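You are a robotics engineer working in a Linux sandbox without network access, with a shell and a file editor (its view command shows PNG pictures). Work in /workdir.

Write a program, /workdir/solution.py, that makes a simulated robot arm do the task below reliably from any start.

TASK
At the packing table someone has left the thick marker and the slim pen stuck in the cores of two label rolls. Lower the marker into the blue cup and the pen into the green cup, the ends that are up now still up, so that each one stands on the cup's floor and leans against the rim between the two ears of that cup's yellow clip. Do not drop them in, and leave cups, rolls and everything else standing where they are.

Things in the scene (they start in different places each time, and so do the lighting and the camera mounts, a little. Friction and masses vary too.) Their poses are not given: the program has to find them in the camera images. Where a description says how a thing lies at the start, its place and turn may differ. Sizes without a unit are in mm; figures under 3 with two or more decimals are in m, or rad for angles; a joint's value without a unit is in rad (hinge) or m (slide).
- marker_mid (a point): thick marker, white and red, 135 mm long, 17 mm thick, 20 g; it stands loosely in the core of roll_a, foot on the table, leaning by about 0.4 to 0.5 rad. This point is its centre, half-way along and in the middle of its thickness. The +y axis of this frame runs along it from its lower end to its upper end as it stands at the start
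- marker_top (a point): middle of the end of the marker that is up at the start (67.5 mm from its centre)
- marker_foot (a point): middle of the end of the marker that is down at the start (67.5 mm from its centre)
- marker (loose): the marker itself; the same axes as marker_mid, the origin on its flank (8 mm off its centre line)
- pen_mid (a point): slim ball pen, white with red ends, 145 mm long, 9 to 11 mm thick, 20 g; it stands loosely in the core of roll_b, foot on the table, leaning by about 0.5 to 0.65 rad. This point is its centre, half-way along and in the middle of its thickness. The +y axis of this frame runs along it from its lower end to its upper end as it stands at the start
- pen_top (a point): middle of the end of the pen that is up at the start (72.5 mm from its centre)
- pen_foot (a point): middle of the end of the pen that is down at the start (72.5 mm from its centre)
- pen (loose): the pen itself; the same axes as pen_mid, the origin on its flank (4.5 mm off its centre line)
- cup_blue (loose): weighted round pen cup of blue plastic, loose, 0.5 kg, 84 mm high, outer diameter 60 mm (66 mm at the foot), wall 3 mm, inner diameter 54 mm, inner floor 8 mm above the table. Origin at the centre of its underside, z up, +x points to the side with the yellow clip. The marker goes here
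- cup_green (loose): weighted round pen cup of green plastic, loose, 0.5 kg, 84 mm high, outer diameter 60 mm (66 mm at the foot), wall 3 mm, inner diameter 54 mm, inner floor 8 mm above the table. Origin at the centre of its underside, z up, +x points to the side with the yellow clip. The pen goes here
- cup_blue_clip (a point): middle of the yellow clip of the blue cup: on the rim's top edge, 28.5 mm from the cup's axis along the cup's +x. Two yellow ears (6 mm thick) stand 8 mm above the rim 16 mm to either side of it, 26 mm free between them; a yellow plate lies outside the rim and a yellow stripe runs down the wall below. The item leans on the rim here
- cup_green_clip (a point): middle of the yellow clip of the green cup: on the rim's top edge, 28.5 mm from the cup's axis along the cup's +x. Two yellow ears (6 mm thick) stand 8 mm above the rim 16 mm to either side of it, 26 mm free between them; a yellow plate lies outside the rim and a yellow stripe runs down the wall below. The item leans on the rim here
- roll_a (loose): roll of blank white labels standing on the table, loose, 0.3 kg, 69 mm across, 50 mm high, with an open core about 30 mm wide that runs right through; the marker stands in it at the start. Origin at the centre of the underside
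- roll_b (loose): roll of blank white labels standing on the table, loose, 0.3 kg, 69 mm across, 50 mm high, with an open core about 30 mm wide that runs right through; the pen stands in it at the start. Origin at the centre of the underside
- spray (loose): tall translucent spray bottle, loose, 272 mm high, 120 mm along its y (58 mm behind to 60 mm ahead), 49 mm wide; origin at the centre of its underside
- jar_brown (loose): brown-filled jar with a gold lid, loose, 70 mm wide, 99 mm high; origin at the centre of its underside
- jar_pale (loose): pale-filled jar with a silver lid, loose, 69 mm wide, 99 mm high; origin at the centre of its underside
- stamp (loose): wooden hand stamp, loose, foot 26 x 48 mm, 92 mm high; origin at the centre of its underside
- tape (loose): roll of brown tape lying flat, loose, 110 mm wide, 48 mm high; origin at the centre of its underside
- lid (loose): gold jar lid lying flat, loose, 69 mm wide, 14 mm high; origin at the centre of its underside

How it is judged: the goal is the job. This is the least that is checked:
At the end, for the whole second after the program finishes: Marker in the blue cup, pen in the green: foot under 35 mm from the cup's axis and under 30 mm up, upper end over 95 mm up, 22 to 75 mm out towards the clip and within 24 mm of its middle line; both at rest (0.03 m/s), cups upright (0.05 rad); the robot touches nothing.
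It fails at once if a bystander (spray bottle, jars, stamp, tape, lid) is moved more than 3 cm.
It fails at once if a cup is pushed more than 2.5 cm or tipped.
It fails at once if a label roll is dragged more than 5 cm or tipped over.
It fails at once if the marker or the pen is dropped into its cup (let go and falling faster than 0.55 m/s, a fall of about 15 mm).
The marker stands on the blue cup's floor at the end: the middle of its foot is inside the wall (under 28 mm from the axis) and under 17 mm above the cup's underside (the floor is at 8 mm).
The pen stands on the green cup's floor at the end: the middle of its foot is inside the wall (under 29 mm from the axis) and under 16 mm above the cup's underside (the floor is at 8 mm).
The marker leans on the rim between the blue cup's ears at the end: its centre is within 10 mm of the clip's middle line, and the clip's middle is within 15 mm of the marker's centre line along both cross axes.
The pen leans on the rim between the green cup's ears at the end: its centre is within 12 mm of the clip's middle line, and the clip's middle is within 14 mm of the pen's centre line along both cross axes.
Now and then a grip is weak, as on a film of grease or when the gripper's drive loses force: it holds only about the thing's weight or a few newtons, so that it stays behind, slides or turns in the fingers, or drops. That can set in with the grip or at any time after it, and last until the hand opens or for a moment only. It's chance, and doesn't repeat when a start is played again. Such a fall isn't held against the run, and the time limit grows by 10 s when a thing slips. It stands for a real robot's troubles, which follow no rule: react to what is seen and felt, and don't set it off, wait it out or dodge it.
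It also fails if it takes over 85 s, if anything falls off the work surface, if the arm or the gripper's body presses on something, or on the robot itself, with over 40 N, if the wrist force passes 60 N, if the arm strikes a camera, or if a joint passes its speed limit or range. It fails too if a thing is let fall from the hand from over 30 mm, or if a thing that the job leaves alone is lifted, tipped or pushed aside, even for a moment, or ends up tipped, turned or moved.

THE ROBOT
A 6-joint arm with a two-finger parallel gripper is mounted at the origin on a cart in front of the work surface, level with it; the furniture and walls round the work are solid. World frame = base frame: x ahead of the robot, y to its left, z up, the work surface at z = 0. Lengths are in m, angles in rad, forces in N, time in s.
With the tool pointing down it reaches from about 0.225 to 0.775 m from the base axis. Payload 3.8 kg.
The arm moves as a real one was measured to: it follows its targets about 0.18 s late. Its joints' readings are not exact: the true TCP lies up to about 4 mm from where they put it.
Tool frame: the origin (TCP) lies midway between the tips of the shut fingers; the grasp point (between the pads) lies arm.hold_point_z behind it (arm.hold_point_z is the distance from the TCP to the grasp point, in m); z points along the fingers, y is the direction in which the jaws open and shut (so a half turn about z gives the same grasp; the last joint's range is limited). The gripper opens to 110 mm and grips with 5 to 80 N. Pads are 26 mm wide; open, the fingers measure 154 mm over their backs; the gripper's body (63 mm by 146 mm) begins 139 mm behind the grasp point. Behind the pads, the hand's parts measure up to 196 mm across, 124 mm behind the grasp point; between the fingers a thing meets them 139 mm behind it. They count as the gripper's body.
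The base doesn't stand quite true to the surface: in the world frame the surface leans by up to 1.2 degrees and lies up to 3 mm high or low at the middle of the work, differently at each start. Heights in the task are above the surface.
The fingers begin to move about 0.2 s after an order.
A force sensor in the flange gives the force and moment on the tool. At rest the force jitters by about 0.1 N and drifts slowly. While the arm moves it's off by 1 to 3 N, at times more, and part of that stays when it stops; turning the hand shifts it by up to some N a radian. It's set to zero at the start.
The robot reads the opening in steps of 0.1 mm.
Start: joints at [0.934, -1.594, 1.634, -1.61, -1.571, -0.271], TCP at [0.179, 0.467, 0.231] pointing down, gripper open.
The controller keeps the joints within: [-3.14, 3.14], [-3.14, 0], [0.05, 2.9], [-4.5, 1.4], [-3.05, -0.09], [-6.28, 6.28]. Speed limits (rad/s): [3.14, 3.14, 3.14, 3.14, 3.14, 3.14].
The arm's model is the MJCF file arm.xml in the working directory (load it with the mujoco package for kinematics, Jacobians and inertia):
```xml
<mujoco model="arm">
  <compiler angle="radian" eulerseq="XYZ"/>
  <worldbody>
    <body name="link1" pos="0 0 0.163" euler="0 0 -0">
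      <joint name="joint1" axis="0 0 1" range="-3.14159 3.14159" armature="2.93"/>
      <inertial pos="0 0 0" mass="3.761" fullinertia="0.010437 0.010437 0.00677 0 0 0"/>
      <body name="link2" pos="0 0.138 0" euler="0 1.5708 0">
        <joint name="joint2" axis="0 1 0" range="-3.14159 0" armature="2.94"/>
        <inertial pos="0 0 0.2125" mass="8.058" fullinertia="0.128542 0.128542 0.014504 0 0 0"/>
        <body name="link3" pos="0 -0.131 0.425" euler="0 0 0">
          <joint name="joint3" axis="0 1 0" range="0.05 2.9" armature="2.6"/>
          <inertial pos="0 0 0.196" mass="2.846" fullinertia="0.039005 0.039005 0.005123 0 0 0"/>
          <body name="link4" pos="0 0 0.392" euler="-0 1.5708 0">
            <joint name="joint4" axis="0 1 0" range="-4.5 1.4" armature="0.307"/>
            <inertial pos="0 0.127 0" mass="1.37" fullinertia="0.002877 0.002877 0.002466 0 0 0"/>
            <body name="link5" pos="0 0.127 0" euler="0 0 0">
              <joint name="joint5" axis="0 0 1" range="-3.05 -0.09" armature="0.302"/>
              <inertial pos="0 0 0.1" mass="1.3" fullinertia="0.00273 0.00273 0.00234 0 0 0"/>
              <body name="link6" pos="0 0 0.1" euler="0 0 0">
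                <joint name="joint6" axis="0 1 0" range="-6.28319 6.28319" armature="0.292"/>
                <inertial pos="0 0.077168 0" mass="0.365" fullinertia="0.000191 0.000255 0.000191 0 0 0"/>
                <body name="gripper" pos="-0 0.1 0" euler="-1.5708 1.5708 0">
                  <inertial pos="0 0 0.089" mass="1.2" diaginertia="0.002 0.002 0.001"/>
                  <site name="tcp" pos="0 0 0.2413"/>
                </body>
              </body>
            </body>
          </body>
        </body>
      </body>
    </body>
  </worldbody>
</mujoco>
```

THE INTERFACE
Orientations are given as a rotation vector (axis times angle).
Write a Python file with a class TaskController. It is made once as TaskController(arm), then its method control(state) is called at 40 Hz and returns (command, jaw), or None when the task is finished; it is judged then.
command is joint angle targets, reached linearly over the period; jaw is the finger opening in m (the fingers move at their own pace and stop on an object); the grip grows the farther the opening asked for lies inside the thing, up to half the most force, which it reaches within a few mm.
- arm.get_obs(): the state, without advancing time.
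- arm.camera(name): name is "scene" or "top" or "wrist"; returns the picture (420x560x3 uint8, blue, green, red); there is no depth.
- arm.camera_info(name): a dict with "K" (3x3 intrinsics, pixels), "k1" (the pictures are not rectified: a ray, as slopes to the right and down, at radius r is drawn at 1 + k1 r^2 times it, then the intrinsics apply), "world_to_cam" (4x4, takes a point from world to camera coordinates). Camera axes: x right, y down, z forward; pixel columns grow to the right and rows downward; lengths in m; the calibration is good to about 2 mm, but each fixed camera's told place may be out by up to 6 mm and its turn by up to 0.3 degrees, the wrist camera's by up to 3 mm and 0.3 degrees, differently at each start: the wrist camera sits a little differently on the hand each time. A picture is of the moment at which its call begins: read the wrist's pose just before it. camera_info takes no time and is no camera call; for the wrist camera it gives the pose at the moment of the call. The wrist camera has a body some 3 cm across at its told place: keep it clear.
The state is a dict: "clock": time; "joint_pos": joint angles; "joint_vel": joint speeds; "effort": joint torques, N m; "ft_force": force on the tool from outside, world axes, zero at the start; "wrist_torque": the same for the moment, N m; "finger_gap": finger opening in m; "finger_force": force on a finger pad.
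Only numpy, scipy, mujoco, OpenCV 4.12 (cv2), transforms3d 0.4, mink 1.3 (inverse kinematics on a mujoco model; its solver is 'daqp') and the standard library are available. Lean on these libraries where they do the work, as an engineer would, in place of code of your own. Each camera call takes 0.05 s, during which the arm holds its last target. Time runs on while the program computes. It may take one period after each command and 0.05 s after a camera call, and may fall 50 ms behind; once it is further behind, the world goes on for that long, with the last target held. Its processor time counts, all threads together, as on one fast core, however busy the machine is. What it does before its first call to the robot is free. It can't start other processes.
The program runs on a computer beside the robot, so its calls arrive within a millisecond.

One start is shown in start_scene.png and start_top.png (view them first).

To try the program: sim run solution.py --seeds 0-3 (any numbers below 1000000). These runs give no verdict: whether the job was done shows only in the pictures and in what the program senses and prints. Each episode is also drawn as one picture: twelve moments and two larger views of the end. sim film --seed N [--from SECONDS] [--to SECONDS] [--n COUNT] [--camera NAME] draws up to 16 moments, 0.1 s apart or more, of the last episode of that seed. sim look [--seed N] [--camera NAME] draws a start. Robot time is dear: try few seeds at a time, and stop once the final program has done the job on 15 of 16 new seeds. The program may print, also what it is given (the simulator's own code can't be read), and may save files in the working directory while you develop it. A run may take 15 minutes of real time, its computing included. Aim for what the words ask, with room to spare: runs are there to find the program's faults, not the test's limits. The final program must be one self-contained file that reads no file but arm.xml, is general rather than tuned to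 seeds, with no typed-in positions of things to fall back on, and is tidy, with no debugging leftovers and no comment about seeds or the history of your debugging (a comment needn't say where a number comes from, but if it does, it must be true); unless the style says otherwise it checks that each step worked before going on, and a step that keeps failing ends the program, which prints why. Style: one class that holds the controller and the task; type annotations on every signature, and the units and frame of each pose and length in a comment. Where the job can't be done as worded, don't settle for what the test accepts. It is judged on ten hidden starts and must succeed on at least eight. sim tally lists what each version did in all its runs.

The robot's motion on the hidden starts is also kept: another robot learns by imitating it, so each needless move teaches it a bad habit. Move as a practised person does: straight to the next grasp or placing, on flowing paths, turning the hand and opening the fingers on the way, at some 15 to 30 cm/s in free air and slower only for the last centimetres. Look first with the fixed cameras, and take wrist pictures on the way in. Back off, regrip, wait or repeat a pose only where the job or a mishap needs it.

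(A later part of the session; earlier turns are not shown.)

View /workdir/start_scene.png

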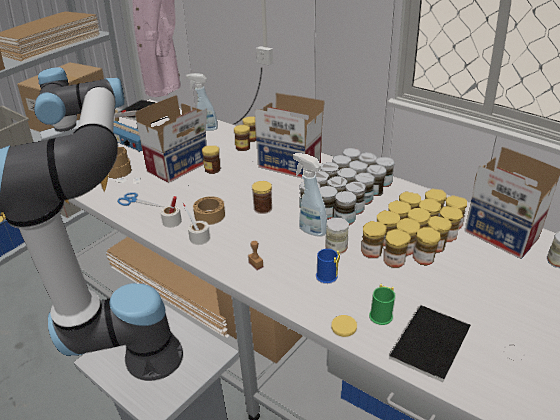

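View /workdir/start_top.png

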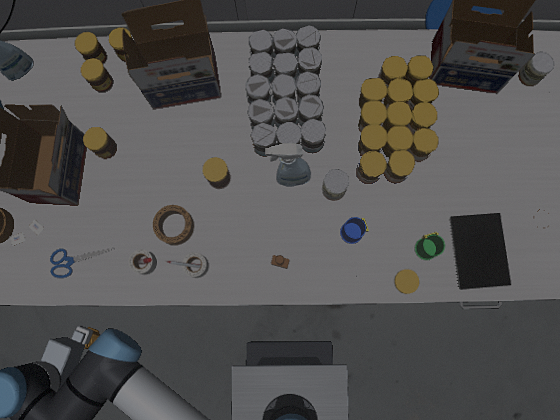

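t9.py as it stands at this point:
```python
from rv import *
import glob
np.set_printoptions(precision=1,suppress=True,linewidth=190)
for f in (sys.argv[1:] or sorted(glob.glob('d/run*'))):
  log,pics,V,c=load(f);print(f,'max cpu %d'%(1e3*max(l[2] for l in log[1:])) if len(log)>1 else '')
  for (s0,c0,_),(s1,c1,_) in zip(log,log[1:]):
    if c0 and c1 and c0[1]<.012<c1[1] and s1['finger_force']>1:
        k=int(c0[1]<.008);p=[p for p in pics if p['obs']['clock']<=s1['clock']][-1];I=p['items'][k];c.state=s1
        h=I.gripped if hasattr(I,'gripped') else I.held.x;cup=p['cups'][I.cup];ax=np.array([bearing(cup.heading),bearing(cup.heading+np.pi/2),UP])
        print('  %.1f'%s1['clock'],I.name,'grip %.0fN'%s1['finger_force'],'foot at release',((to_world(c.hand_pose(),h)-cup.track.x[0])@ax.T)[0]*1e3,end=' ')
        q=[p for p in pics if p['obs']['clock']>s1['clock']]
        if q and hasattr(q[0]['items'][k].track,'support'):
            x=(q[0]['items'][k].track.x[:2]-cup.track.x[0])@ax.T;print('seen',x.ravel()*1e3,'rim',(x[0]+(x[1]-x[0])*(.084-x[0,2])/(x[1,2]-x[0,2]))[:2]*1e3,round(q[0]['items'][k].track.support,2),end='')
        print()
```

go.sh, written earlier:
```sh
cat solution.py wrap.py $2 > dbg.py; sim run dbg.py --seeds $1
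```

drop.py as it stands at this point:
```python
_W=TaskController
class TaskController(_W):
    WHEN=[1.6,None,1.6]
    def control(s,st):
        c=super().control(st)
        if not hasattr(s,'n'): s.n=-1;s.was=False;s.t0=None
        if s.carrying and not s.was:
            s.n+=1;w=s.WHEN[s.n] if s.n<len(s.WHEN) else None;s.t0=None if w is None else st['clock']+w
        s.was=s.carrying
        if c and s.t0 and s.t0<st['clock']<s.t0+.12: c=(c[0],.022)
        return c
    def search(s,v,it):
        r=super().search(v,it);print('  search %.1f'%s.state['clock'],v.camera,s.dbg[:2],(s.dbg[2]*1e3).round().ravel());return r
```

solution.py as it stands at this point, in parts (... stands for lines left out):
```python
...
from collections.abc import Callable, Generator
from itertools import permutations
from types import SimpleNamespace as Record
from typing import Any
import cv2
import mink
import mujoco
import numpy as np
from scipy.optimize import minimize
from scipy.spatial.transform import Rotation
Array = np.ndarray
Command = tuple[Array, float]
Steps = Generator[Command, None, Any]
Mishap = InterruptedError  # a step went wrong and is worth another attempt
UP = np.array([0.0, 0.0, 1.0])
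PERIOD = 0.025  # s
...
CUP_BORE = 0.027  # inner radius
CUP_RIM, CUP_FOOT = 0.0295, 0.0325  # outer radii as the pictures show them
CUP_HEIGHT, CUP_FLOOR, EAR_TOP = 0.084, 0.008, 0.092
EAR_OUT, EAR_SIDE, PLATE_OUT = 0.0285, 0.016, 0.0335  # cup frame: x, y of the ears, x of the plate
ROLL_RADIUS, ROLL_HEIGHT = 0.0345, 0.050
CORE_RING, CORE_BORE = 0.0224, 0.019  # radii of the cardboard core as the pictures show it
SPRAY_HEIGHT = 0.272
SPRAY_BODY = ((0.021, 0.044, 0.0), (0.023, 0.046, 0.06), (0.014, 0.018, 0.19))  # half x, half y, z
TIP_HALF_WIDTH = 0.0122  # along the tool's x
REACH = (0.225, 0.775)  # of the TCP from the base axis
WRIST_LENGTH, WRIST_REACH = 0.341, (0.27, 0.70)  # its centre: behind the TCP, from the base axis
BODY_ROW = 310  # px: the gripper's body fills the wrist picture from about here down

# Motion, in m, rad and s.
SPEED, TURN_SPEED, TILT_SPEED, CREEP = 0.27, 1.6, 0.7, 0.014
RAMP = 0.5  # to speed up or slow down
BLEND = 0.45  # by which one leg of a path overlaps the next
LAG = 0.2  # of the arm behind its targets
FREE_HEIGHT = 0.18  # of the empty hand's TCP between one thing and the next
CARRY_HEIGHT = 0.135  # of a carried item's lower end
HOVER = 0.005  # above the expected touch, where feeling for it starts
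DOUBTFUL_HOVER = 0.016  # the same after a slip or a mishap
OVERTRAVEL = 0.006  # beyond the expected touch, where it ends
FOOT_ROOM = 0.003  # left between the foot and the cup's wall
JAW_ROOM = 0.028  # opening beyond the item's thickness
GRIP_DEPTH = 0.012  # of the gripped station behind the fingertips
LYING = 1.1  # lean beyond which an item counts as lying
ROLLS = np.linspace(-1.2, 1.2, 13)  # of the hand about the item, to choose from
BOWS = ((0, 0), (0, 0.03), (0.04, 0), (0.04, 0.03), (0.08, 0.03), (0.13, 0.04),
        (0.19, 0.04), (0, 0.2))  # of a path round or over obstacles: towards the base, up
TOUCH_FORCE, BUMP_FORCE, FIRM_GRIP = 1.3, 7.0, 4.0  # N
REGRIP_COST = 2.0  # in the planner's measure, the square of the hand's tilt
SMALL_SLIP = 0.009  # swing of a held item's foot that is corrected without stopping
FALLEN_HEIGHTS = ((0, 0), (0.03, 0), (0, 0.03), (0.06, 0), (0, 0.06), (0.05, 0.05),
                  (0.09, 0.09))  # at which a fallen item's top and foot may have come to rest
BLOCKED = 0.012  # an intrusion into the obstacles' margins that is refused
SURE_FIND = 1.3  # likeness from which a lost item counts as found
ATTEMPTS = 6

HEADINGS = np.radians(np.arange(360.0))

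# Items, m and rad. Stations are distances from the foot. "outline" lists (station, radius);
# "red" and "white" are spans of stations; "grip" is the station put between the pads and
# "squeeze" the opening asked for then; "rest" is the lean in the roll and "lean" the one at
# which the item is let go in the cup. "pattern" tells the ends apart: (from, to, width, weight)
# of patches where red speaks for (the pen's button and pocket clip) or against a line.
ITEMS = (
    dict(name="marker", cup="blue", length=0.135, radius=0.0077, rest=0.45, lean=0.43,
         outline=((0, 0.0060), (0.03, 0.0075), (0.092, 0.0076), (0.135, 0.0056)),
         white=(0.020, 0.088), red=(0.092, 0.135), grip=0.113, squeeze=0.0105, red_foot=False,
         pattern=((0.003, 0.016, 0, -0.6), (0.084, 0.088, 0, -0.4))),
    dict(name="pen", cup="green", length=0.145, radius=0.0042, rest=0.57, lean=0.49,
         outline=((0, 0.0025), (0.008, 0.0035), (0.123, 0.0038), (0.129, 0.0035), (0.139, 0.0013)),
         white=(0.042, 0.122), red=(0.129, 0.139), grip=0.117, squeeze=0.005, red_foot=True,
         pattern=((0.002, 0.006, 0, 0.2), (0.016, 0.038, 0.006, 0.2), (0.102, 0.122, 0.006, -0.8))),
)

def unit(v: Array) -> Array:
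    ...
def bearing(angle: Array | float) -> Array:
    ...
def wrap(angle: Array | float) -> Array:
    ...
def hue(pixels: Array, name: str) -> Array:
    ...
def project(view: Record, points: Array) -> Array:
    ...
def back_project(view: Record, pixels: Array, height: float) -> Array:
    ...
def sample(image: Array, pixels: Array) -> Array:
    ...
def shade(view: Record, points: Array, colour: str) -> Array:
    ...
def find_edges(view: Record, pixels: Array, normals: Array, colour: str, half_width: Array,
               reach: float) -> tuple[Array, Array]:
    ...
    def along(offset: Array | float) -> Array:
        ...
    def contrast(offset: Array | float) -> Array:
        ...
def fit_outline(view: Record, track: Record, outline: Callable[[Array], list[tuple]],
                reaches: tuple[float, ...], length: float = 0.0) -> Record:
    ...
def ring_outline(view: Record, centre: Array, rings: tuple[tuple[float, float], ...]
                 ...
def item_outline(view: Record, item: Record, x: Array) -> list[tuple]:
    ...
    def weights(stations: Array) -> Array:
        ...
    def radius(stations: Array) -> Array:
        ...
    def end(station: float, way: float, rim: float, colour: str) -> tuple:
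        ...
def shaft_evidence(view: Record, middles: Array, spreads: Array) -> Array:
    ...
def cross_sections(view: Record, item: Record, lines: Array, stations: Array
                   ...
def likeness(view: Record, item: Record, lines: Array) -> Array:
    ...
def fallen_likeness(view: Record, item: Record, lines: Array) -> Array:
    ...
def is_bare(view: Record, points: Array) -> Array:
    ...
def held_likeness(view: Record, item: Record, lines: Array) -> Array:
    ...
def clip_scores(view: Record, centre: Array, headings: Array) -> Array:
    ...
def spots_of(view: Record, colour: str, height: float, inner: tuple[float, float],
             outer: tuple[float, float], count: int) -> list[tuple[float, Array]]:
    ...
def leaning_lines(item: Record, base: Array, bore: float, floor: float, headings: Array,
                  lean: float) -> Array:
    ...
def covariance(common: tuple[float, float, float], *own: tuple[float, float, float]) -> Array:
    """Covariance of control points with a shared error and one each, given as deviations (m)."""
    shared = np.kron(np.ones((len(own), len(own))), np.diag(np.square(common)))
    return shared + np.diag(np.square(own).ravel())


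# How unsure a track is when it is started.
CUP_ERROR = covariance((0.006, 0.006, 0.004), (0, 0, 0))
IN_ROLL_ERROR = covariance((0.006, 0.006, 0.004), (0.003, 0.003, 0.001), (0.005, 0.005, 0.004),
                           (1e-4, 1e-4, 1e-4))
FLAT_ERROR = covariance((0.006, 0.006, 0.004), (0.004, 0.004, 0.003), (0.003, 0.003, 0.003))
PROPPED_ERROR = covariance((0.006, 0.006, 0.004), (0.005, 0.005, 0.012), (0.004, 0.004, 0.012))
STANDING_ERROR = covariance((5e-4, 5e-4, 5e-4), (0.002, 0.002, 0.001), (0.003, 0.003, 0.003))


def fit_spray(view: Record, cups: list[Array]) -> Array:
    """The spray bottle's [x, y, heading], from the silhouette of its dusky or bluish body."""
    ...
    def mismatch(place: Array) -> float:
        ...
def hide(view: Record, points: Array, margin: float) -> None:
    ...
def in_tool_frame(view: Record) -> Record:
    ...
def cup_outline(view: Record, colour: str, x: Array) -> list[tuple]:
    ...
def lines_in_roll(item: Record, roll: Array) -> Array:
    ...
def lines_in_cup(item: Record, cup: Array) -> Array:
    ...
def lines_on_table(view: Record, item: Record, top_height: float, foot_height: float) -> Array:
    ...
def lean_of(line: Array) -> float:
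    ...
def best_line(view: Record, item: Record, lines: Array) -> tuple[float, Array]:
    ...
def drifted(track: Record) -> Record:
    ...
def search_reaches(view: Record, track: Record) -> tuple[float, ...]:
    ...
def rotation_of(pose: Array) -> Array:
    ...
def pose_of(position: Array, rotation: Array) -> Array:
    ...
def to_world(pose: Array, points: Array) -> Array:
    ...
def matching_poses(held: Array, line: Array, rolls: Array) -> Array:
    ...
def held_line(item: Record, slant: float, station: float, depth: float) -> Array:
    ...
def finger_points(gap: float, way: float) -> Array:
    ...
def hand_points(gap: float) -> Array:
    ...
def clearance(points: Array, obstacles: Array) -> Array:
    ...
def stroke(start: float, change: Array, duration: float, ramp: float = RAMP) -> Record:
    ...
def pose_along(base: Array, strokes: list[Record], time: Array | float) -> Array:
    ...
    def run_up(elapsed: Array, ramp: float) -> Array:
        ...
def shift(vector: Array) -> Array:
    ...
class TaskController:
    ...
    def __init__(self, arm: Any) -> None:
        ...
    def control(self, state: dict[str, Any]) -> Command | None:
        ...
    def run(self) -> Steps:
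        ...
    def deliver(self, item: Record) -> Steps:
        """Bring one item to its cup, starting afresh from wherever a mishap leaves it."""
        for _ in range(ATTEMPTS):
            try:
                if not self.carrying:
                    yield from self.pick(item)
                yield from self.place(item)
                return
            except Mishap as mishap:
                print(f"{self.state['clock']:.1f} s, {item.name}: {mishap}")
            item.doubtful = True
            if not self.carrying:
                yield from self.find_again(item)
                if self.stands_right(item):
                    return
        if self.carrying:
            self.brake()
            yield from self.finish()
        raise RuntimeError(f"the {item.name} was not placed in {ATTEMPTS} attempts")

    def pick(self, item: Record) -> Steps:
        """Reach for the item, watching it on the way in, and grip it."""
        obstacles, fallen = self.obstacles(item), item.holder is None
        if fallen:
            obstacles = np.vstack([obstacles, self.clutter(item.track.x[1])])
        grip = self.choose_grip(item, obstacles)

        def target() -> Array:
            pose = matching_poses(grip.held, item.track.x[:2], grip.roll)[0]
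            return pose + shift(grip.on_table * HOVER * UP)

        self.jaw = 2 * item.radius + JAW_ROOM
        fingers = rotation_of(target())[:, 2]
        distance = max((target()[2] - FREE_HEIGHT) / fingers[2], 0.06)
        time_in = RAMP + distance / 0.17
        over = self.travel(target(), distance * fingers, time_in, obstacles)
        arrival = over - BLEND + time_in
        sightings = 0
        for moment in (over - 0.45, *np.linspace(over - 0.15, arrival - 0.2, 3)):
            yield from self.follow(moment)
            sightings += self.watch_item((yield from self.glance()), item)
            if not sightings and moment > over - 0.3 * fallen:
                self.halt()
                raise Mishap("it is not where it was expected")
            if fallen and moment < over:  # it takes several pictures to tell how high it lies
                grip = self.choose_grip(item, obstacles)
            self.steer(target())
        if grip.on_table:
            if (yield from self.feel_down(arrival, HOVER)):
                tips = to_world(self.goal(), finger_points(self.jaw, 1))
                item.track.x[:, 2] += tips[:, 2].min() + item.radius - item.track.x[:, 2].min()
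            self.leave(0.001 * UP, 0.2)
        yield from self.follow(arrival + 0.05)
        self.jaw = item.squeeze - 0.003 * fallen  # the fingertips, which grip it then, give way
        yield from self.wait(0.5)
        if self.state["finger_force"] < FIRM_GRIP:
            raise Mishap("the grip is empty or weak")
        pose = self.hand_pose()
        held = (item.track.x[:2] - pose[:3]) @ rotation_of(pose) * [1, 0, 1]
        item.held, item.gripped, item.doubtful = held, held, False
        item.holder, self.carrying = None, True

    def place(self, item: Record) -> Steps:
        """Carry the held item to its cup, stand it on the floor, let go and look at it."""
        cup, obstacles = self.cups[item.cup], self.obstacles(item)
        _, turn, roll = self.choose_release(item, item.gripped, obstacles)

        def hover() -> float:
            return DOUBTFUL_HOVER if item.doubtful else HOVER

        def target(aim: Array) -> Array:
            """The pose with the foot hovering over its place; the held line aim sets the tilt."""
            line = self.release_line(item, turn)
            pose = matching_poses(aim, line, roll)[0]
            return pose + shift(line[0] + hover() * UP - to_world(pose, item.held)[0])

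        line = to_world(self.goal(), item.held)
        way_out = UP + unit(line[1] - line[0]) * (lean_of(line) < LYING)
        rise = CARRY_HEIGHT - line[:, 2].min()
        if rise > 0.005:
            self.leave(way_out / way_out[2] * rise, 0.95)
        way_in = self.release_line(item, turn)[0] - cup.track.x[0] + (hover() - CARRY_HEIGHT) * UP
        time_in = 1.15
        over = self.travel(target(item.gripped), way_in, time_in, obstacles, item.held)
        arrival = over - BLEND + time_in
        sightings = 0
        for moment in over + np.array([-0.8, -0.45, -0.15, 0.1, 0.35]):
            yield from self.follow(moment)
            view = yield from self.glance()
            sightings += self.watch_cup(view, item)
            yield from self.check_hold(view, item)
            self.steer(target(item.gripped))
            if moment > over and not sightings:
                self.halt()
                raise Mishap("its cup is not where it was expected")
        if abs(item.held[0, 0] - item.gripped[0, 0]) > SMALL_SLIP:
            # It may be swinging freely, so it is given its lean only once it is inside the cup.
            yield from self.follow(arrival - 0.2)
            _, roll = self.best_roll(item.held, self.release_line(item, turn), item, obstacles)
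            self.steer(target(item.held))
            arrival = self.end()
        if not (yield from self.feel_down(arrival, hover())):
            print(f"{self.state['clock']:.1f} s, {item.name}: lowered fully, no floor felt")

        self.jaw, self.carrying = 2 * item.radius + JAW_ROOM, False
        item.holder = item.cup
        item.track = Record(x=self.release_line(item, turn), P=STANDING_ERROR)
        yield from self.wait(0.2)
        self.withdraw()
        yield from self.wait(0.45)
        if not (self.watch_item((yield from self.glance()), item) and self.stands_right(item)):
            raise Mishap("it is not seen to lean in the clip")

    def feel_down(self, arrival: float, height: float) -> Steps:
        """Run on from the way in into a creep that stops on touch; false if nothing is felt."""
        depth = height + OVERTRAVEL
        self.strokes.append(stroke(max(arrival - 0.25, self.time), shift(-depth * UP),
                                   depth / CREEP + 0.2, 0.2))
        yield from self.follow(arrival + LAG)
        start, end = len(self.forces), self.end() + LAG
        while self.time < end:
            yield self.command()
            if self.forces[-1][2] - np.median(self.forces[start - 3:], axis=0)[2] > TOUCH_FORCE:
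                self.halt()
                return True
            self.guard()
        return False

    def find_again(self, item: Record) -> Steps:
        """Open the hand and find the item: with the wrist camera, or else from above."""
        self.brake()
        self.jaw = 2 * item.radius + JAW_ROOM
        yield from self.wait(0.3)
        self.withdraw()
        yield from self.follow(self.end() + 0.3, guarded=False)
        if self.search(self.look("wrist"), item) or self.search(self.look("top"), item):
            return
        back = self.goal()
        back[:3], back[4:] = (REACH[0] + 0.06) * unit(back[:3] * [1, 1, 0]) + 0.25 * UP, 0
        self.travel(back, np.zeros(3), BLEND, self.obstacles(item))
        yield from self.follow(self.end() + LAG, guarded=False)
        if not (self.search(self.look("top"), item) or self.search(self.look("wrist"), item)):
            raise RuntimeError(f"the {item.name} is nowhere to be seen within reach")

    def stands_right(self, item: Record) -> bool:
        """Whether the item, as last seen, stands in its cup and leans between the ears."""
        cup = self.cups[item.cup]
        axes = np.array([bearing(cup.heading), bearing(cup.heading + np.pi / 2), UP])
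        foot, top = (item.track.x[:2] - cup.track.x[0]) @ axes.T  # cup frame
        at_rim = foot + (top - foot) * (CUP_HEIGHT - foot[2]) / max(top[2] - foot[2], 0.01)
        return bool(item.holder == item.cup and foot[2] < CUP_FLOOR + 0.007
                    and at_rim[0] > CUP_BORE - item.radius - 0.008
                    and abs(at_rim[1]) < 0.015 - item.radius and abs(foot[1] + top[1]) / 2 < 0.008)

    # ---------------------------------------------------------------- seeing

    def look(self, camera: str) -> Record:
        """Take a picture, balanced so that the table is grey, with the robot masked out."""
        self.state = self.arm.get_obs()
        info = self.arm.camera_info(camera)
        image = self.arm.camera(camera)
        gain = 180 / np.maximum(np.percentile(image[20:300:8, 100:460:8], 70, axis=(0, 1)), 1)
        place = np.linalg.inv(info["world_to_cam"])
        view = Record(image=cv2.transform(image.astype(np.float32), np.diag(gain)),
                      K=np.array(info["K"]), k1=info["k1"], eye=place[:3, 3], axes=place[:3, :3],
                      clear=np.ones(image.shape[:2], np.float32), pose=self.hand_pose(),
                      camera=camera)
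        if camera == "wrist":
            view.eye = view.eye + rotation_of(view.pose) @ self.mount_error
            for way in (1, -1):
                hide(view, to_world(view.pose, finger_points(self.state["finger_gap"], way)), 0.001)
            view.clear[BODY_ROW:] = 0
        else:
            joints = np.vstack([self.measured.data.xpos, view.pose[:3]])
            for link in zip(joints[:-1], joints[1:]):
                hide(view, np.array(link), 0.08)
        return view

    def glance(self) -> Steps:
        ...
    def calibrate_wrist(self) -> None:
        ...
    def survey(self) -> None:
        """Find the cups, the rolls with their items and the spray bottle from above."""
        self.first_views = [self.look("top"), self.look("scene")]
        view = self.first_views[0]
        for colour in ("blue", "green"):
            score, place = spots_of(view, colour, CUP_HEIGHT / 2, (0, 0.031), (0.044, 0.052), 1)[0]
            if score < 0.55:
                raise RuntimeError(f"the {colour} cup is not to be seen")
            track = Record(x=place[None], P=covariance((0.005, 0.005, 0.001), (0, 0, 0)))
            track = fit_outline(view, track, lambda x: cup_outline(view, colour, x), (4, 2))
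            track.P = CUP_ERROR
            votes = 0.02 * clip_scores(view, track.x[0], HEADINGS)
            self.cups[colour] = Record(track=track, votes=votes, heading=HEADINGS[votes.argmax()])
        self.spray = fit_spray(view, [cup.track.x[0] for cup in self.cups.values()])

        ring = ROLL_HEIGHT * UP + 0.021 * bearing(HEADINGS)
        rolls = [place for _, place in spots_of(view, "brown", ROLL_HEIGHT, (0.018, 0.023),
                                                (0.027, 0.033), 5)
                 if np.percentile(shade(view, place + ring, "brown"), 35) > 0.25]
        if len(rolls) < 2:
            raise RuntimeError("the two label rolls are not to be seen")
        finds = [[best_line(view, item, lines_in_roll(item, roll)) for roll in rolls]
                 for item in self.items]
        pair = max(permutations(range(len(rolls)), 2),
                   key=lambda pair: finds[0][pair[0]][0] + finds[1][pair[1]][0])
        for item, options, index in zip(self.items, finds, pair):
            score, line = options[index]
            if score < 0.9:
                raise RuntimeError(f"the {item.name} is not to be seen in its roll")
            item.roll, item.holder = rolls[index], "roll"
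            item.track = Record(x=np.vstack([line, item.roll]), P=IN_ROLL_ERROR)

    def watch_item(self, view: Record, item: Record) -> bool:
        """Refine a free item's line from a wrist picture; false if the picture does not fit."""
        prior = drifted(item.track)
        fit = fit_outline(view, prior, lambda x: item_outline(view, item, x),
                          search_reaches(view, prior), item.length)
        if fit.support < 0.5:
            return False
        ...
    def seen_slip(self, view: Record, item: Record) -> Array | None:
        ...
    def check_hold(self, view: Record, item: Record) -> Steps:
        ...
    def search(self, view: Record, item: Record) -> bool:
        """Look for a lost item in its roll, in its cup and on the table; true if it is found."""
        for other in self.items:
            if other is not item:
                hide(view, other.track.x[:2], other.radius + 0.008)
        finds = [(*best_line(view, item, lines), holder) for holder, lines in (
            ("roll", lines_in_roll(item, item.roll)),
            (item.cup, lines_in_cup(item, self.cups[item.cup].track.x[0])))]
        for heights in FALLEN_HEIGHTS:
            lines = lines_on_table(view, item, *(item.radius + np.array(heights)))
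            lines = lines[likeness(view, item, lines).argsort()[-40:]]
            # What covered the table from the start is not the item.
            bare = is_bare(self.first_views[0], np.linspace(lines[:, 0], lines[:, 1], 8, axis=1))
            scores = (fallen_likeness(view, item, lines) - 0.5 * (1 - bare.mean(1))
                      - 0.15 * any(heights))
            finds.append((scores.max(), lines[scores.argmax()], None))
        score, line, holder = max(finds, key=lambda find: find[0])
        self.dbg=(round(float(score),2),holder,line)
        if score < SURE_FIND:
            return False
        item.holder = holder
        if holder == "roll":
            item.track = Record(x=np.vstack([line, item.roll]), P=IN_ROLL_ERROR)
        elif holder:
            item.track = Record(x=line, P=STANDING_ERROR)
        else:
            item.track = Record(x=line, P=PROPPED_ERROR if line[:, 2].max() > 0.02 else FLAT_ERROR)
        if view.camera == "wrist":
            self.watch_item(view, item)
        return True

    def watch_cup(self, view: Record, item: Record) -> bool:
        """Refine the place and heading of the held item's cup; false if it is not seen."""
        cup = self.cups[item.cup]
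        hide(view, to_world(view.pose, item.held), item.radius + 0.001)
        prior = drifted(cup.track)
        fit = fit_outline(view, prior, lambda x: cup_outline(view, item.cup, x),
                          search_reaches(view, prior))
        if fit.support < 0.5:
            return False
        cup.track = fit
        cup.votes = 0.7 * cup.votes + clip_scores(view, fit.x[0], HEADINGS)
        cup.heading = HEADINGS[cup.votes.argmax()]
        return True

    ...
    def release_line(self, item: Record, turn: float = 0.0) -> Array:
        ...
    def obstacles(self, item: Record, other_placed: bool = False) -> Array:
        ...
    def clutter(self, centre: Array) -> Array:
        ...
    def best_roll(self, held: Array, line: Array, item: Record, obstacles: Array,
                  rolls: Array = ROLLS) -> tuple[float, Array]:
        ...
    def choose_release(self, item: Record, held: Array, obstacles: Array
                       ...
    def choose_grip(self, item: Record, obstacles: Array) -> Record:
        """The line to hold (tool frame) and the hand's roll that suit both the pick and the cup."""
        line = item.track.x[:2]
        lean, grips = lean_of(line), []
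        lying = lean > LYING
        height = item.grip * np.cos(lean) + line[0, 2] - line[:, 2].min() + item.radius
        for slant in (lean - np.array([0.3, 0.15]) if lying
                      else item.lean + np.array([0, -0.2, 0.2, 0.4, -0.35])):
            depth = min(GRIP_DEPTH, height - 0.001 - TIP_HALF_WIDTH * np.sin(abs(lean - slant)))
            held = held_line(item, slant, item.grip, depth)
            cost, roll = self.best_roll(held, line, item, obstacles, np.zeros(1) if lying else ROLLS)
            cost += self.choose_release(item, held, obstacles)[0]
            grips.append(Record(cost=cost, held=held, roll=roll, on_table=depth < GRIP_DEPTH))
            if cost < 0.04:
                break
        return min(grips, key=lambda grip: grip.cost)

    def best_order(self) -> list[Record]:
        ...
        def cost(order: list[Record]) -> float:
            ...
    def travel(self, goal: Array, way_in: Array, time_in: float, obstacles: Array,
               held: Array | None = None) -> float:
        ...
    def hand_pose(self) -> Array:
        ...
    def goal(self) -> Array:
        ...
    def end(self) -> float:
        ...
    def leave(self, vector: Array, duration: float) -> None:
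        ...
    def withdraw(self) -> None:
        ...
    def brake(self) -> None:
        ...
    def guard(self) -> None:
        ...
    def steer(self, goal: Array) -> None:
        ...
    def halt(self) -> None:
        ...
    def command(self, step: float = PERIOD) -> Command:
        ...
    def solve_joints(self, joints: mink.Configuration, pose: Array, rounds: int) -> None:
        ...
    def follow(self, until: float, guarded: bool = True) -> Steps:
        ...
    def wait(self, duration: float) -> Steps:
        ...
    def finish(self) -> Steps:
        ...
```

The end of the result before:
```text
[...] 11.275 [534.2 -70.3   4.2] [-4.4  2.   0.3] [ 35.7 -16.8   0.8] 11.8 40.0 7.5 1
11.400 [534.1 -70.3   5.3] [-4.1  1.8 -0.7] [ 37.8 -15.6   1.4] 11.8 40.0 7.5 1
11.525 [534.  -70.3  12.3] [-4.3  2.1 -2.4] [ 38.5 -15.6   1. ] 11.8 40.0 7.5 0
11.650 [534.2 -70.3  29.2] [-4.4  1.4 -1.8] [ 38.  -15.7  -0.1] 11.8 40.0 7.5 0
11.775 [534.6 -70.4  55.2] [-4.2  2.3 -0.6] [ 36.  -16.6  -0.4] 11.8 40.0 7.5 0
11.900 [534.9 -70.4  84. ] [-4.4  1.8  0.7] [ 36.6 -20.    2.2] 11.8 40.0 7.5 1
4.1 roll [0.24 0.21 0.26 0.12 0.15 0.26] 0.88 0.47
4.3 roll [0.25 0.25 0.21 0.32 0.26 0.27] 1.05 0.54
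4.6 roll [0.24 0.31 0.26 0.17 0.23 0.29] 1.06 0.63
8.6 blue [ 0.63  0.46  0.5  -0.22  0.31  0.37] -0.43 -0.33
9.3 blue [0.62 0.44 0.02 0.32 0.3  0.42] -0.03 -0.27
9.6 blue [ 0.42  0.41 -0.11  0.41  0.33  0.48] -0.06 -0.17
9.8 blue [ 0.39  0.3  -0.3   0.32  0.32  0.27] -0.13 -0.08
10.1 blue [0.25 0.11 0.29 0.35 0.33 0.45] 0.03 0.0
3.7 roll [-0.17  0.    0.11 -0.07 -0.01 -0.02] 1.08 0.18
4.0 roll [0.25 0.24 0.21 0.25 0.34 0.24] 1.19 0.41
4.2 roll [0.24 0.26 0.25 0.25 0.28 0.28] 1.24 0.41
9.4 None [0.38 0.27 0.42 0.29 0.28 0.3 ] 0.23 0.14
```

```bash
cd /workdir; python - <<'E'
exec(open('ed.py').read())
rep("outline=((0, 0.0060), (0.03, 0.0075), (0.092, 0.0076), (0.135, 0.0056))","outline=((0, 0.0060), (0.02, 0.0077), (0.091, 0.0079), (0.135, 0.0059))")
rep("red=(0.092, 0.135)","red=(0.091, 0.135)");rep("(0.084, 0.088, 0, -0.4)","(0.083, 0.087, 0, -0.4)");rep("white=(0.020, 0.088)","white=(0.020, 0.087)")
rep("shift(grip.on_table * HOVER * UP)","shift(grip.on_table * TABLE_DOUBT * UP)")
rep("self.feel_down(arrival, HOVER))","self.feel_down(arrival, 2 * TABLE_DOUBT))")
rep("self.feel_down(arrival, hover()))","self.feel_down(arrival, hover() + OVERTRAVEL))")
rep("arrival: float, height: float) -> Steps:","arrival: float, depth: float) -> Steps:");rep("        depth = height + OVERTRAVEL\n","")
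rep("FOOT_ROOM = ","TABLE_DOUBT = 0.011  # either side of the expected touch when the fingers feel for the table\nFOOT_ROOM = ")
rep("on_table=depth < GRIP_DEPTH))","on_table=on_table))")
rep('''        height = item.grip * np.cos(lean) + line[0, 2] - line[:, 2].min() + item.radius
''','''        on_table = line[:, 2].max() < item.roll[2] + 0.025
''')
rep('''            depth = min(GRIP_DEPTH, height - 0.001 - TIP_HALF_WIDTH * np.sin(abs(lean - slant)))
            held = held_line(item, slant, item.grip, depth)
''','''            shallow = item.radius - 0.001 - TIP_HALF_WIDTH * np.sin(abs(lean - slant))
            held = held_line(item, slant, item.grip, shallow if on_table else GRIP_DEPTH)
''')
rep("        on_table = line[:, 2].max() < item.roll[2] + 0.025\n","        on_table = line[1, 2] < item.roll[2] + 0.02\n")
rep('''                item.track.x[:, 2] += tips[:, 2].min() + item.radius - item.track.x[:, 2].min()
''','''                item.track.x[:, 2] += tips[:, 2].min() + item.radius - item.track.x[1, 2]
                item.track.x[0, 2] = max(item.track.x[:, 2])
''')
rep("FLAT_ERROR = covariance((0.006, 0.006, 0.004), (0.004, 0.004, 0.003), (0.003, 0.003, 0.003))","FLAT_ERROR = covariance((0.006, 0.006, 0.004), (0.004, 0.004, 0.002), (0.003, 0.003, 0.002))")
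between("    def find_again(","    def stands_right(",'''    def find_again(self, item: Record) -> Steps:
        """Open the hand and find the item, going over a doubtful find for a closer look."""
        self.brake()
        self.jaw = 2 * item.radius + JAW_ROOM
        yield from self.wait(0.3)
        self.withdraw()
        visited: list[Array] = []
        for _ in range(ATTEMPTS):
            yield from self.follow(self.end() + 0.3, guarded=False)
            view = self.look("wrist")
            finds = self.search(view, item)
            score, line, holder = finds[0]
            if score > SURE_FIND and np.hypot(*(line.mean(0) - view.eye)[:2]) < 0.15:
                self.start_track(item, line, holder)
                self.watch_item(view, item)
                return
            finds += self.search(self.look("top"), item)
            leads = [(score, line.mean(0)) for score, line, _ in finds if score > POSSIBLE_FIND
                     and all(np.linalg.norm(line.mean(0) - spot) > 0.04 for spot in visited)]
            goal = self.goal()
            goal[2], goal[4:] = LOOKOUT_HEIGHT, 0
            if leads:  # bring it under the camera, clear of the fingers
                visited.append(max(leads, key=lambda lead: lead[0])[1])
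                goal[3] = np.arctan2(visited[-1][1], visited[-1][0]) + np.pi
                goal[:2] = (visited[-1] + 0.11 * bearing(goal[3]))[:2]
            elif np.hypot(*goal[:2]) > REACH[0] + 0.08:  # let the top camera see the whole table
                goal[:2] = (REACH[0] + 0.06) * unit(goal[:2])
            else:
                break
            self.travel(goal, np.zeros(3), BLEND, self.obstacles(item))
        raise RuntimeError(f"the {item.name} is nowhere to be seen within reach")

''')
i=s.index("    def search(");j=s.index("        score, line, holder = max(finds",i);k=s.index("    def watch_cup(")
s=s[:j]+'''        return sorted(finds, key=lambda find: -find[0])

    def start_track(self, item: Record, line: Array, holder: str | None) -> None:
        """Begin to follow an item that stands in its "roll" or its cup, or in no holder."""
        item.holder = holder
        if holder == "roll":
            item.track = Record(x=np.vstack([line, item.roll]), P=IN_ROLL_ERROR)
        elif holder:
            item.track = Record(x=line, P=STANDING_ERROR)
        else:
            item.track = Record(x=line, P=PROPPED_ERROR if line[:, 2].max() > 0.02 else FLAT_ERROR)

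'''+s[k:]
rep('''item: Record) -> bool:
        """Look for a lost item in its roll, in its cup and on the table; true if it is found."""''','''item: Record) -> list[tuple[float, Array, str | None]]:
        """Where a lost item may be, in its roll or cup or fallen: (score, line, holder), best first."""''')
rep('''            item.roll, item.holder = rolls[index], "roll"
            item.track = Record(x=np.vstack([line, item.roll]), P=IN_ROLL_ERROR)
''','''            item.roll = rolls[index]
            self.start_track(item, line, "roll")
''')
rep('''        item.holder = item.cup
        item.track = Record(x=self.release_line(item, turn), P=STANDING_ERROR)
''','''        self.start_track(item, self.release_line(item, turn), item.cup)
''')
rep(",\n                      camera=camera)",")")
rep("SURE_FIND = 1.3  # likeness from which a lost item counts as found","SURE_FIND, POSSIBLE_FIND = 1.25, 0.8  # likeness of a lost item")
rep("CARRY_HEIGHT = ","LOOKOUT_HEIGHT = 0.20  # of the TCP while a lost item is looked for\nCARRY_HEIGHT = ")
rep("            item.doubtful = True\n            if not","            item.doubtful, self.cups[item.cup].track.P = True, CUP_ERROR\n            if not")
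save()
E
python - <<'E'
s=open('/workdir/drop.py').read()
s=s[:s.index("        r=super().search")]+"        r=super().search(v,it);print('  search %.1f'%s.state['clock'],round(float(r[0][0]),2),r[0][2],(r[0][1]*1e3).round().ravel());return r\n"
open('/workdir/drop.py','w').write(s)
E
rm d/run*; sh go.sh 1-3 drop.py; sim tally | tail -2; python t9.py
```

```text
seed 1: ran (24.05 s, 0.5 s of it while the program computed)
  peaks (forces smoothed over 0.04 s; joint_speed as a share of its limit): {'wrist_N': 6.04, 'joint_speed': 0.56}
  printed:
    d/run_0.324_0.009.pk
    6.5 s, marker: it slipped out of the hand
      search 7.1 1.2 None [721. 236.   8. 615. 153.   8.]
      search 7.1 0.32 None [1078. -541.   38. 1106. -670.    8.]
      search 10.1 1.19 None [598. 124.   8. 677. 233.   8.]
      search 10.2 0.31 None [1015. -665.   98. 1043. -533.   98.]
      search 11.3 1.63 None [599. 125.   8. 679. 234.   8.]
    21.2 s, marker: lowered fully, no floor felt
    21.9 s, marker: it is not seen to lean in the clip
      search 22.6 1.04 None [ 783. -185.    8.  699.  -98.   68.]
      search 22.7 0.87 None [513. 270.   8. 466. 143.   8.]
    Stopped: there is no free way for the hand
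seed 2: ran (11.17 s, 0.39 s of it while the program computed)
  peaks (forces smoothed over 0.04 s; joint_speed as a share of its limit): {'wrist_N': 1.65, 'joint_speed': 0.52}
  printed:
    d/run_0.282_-0.020.pk
    7.1 s, marker: it slipped out of the hand
      search 7.7 0.83 None [ 508. -162.    8.  545.  -33.    8.]
      search 7.7 0.57 None [1006. -469.    8. 1127. -465.   68.]
      search 9.8 2.0 None [ 502. -169.    8.  548.  -42.    8.]
    Stopped: there is no free way for the hand
seed 3: ran (17.57 s, 0.42 s of it while the program computed)
  peaks (forces smoothed over 0.04 s; joint_speed as a share of its limit): {'wrist_N': 3.89, 'joint_speed': 0.64}
  printed:
    d/run_0.274_-0.009.pk
    7.5 s, marker: it slipped out of the hand
      search 8.7 2.0 blue [ 430. -254.    7.  387. -265.  134.]
    Done: both items stand in their cups and lean in the clips.
seed 1 drawn, picture: /workdir/pics/film_27_1.png
seed 2 drawn, picture: /workdir/pics/film_27_2.png
seed 3 drawn, picture: /workdir/pics/film_27_3.png
3 run
version 8, dbg.py: 3 runs, on seeds 1-3; peak wrist force 6 N, highest fall 105 mm, largest shift of a thing to be left alone 20 mm
The program as it stands hasn't run.
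d/run_0.274_-0.009.pk max cpu 194
  15.1 pen grip 13N foot at release [-27.6 -13.5  11.1] seen [-19.9  -3.1   9.2  42.2  13.4 139.2] rim [15.8  6.4] 0.69
d/run_0.282_-0.020.pk max cpu 410
d/run_0.324_0.009.pk max cpu 493
Traceback (most recent call last):
  File "/workdir/t9.py", line 9, in <module>
    h=I.gripped if hasattr(I,'gripped') else I.held.x;cup=p['cups'][I.cup];ax=np.array([bearing(cup.heading),bearing(cup.heading+np.pi/2),UP])
                                             ^^^^^^
AttributeError: 'types.SimpleNamespace' object has no attribute 'held'
```

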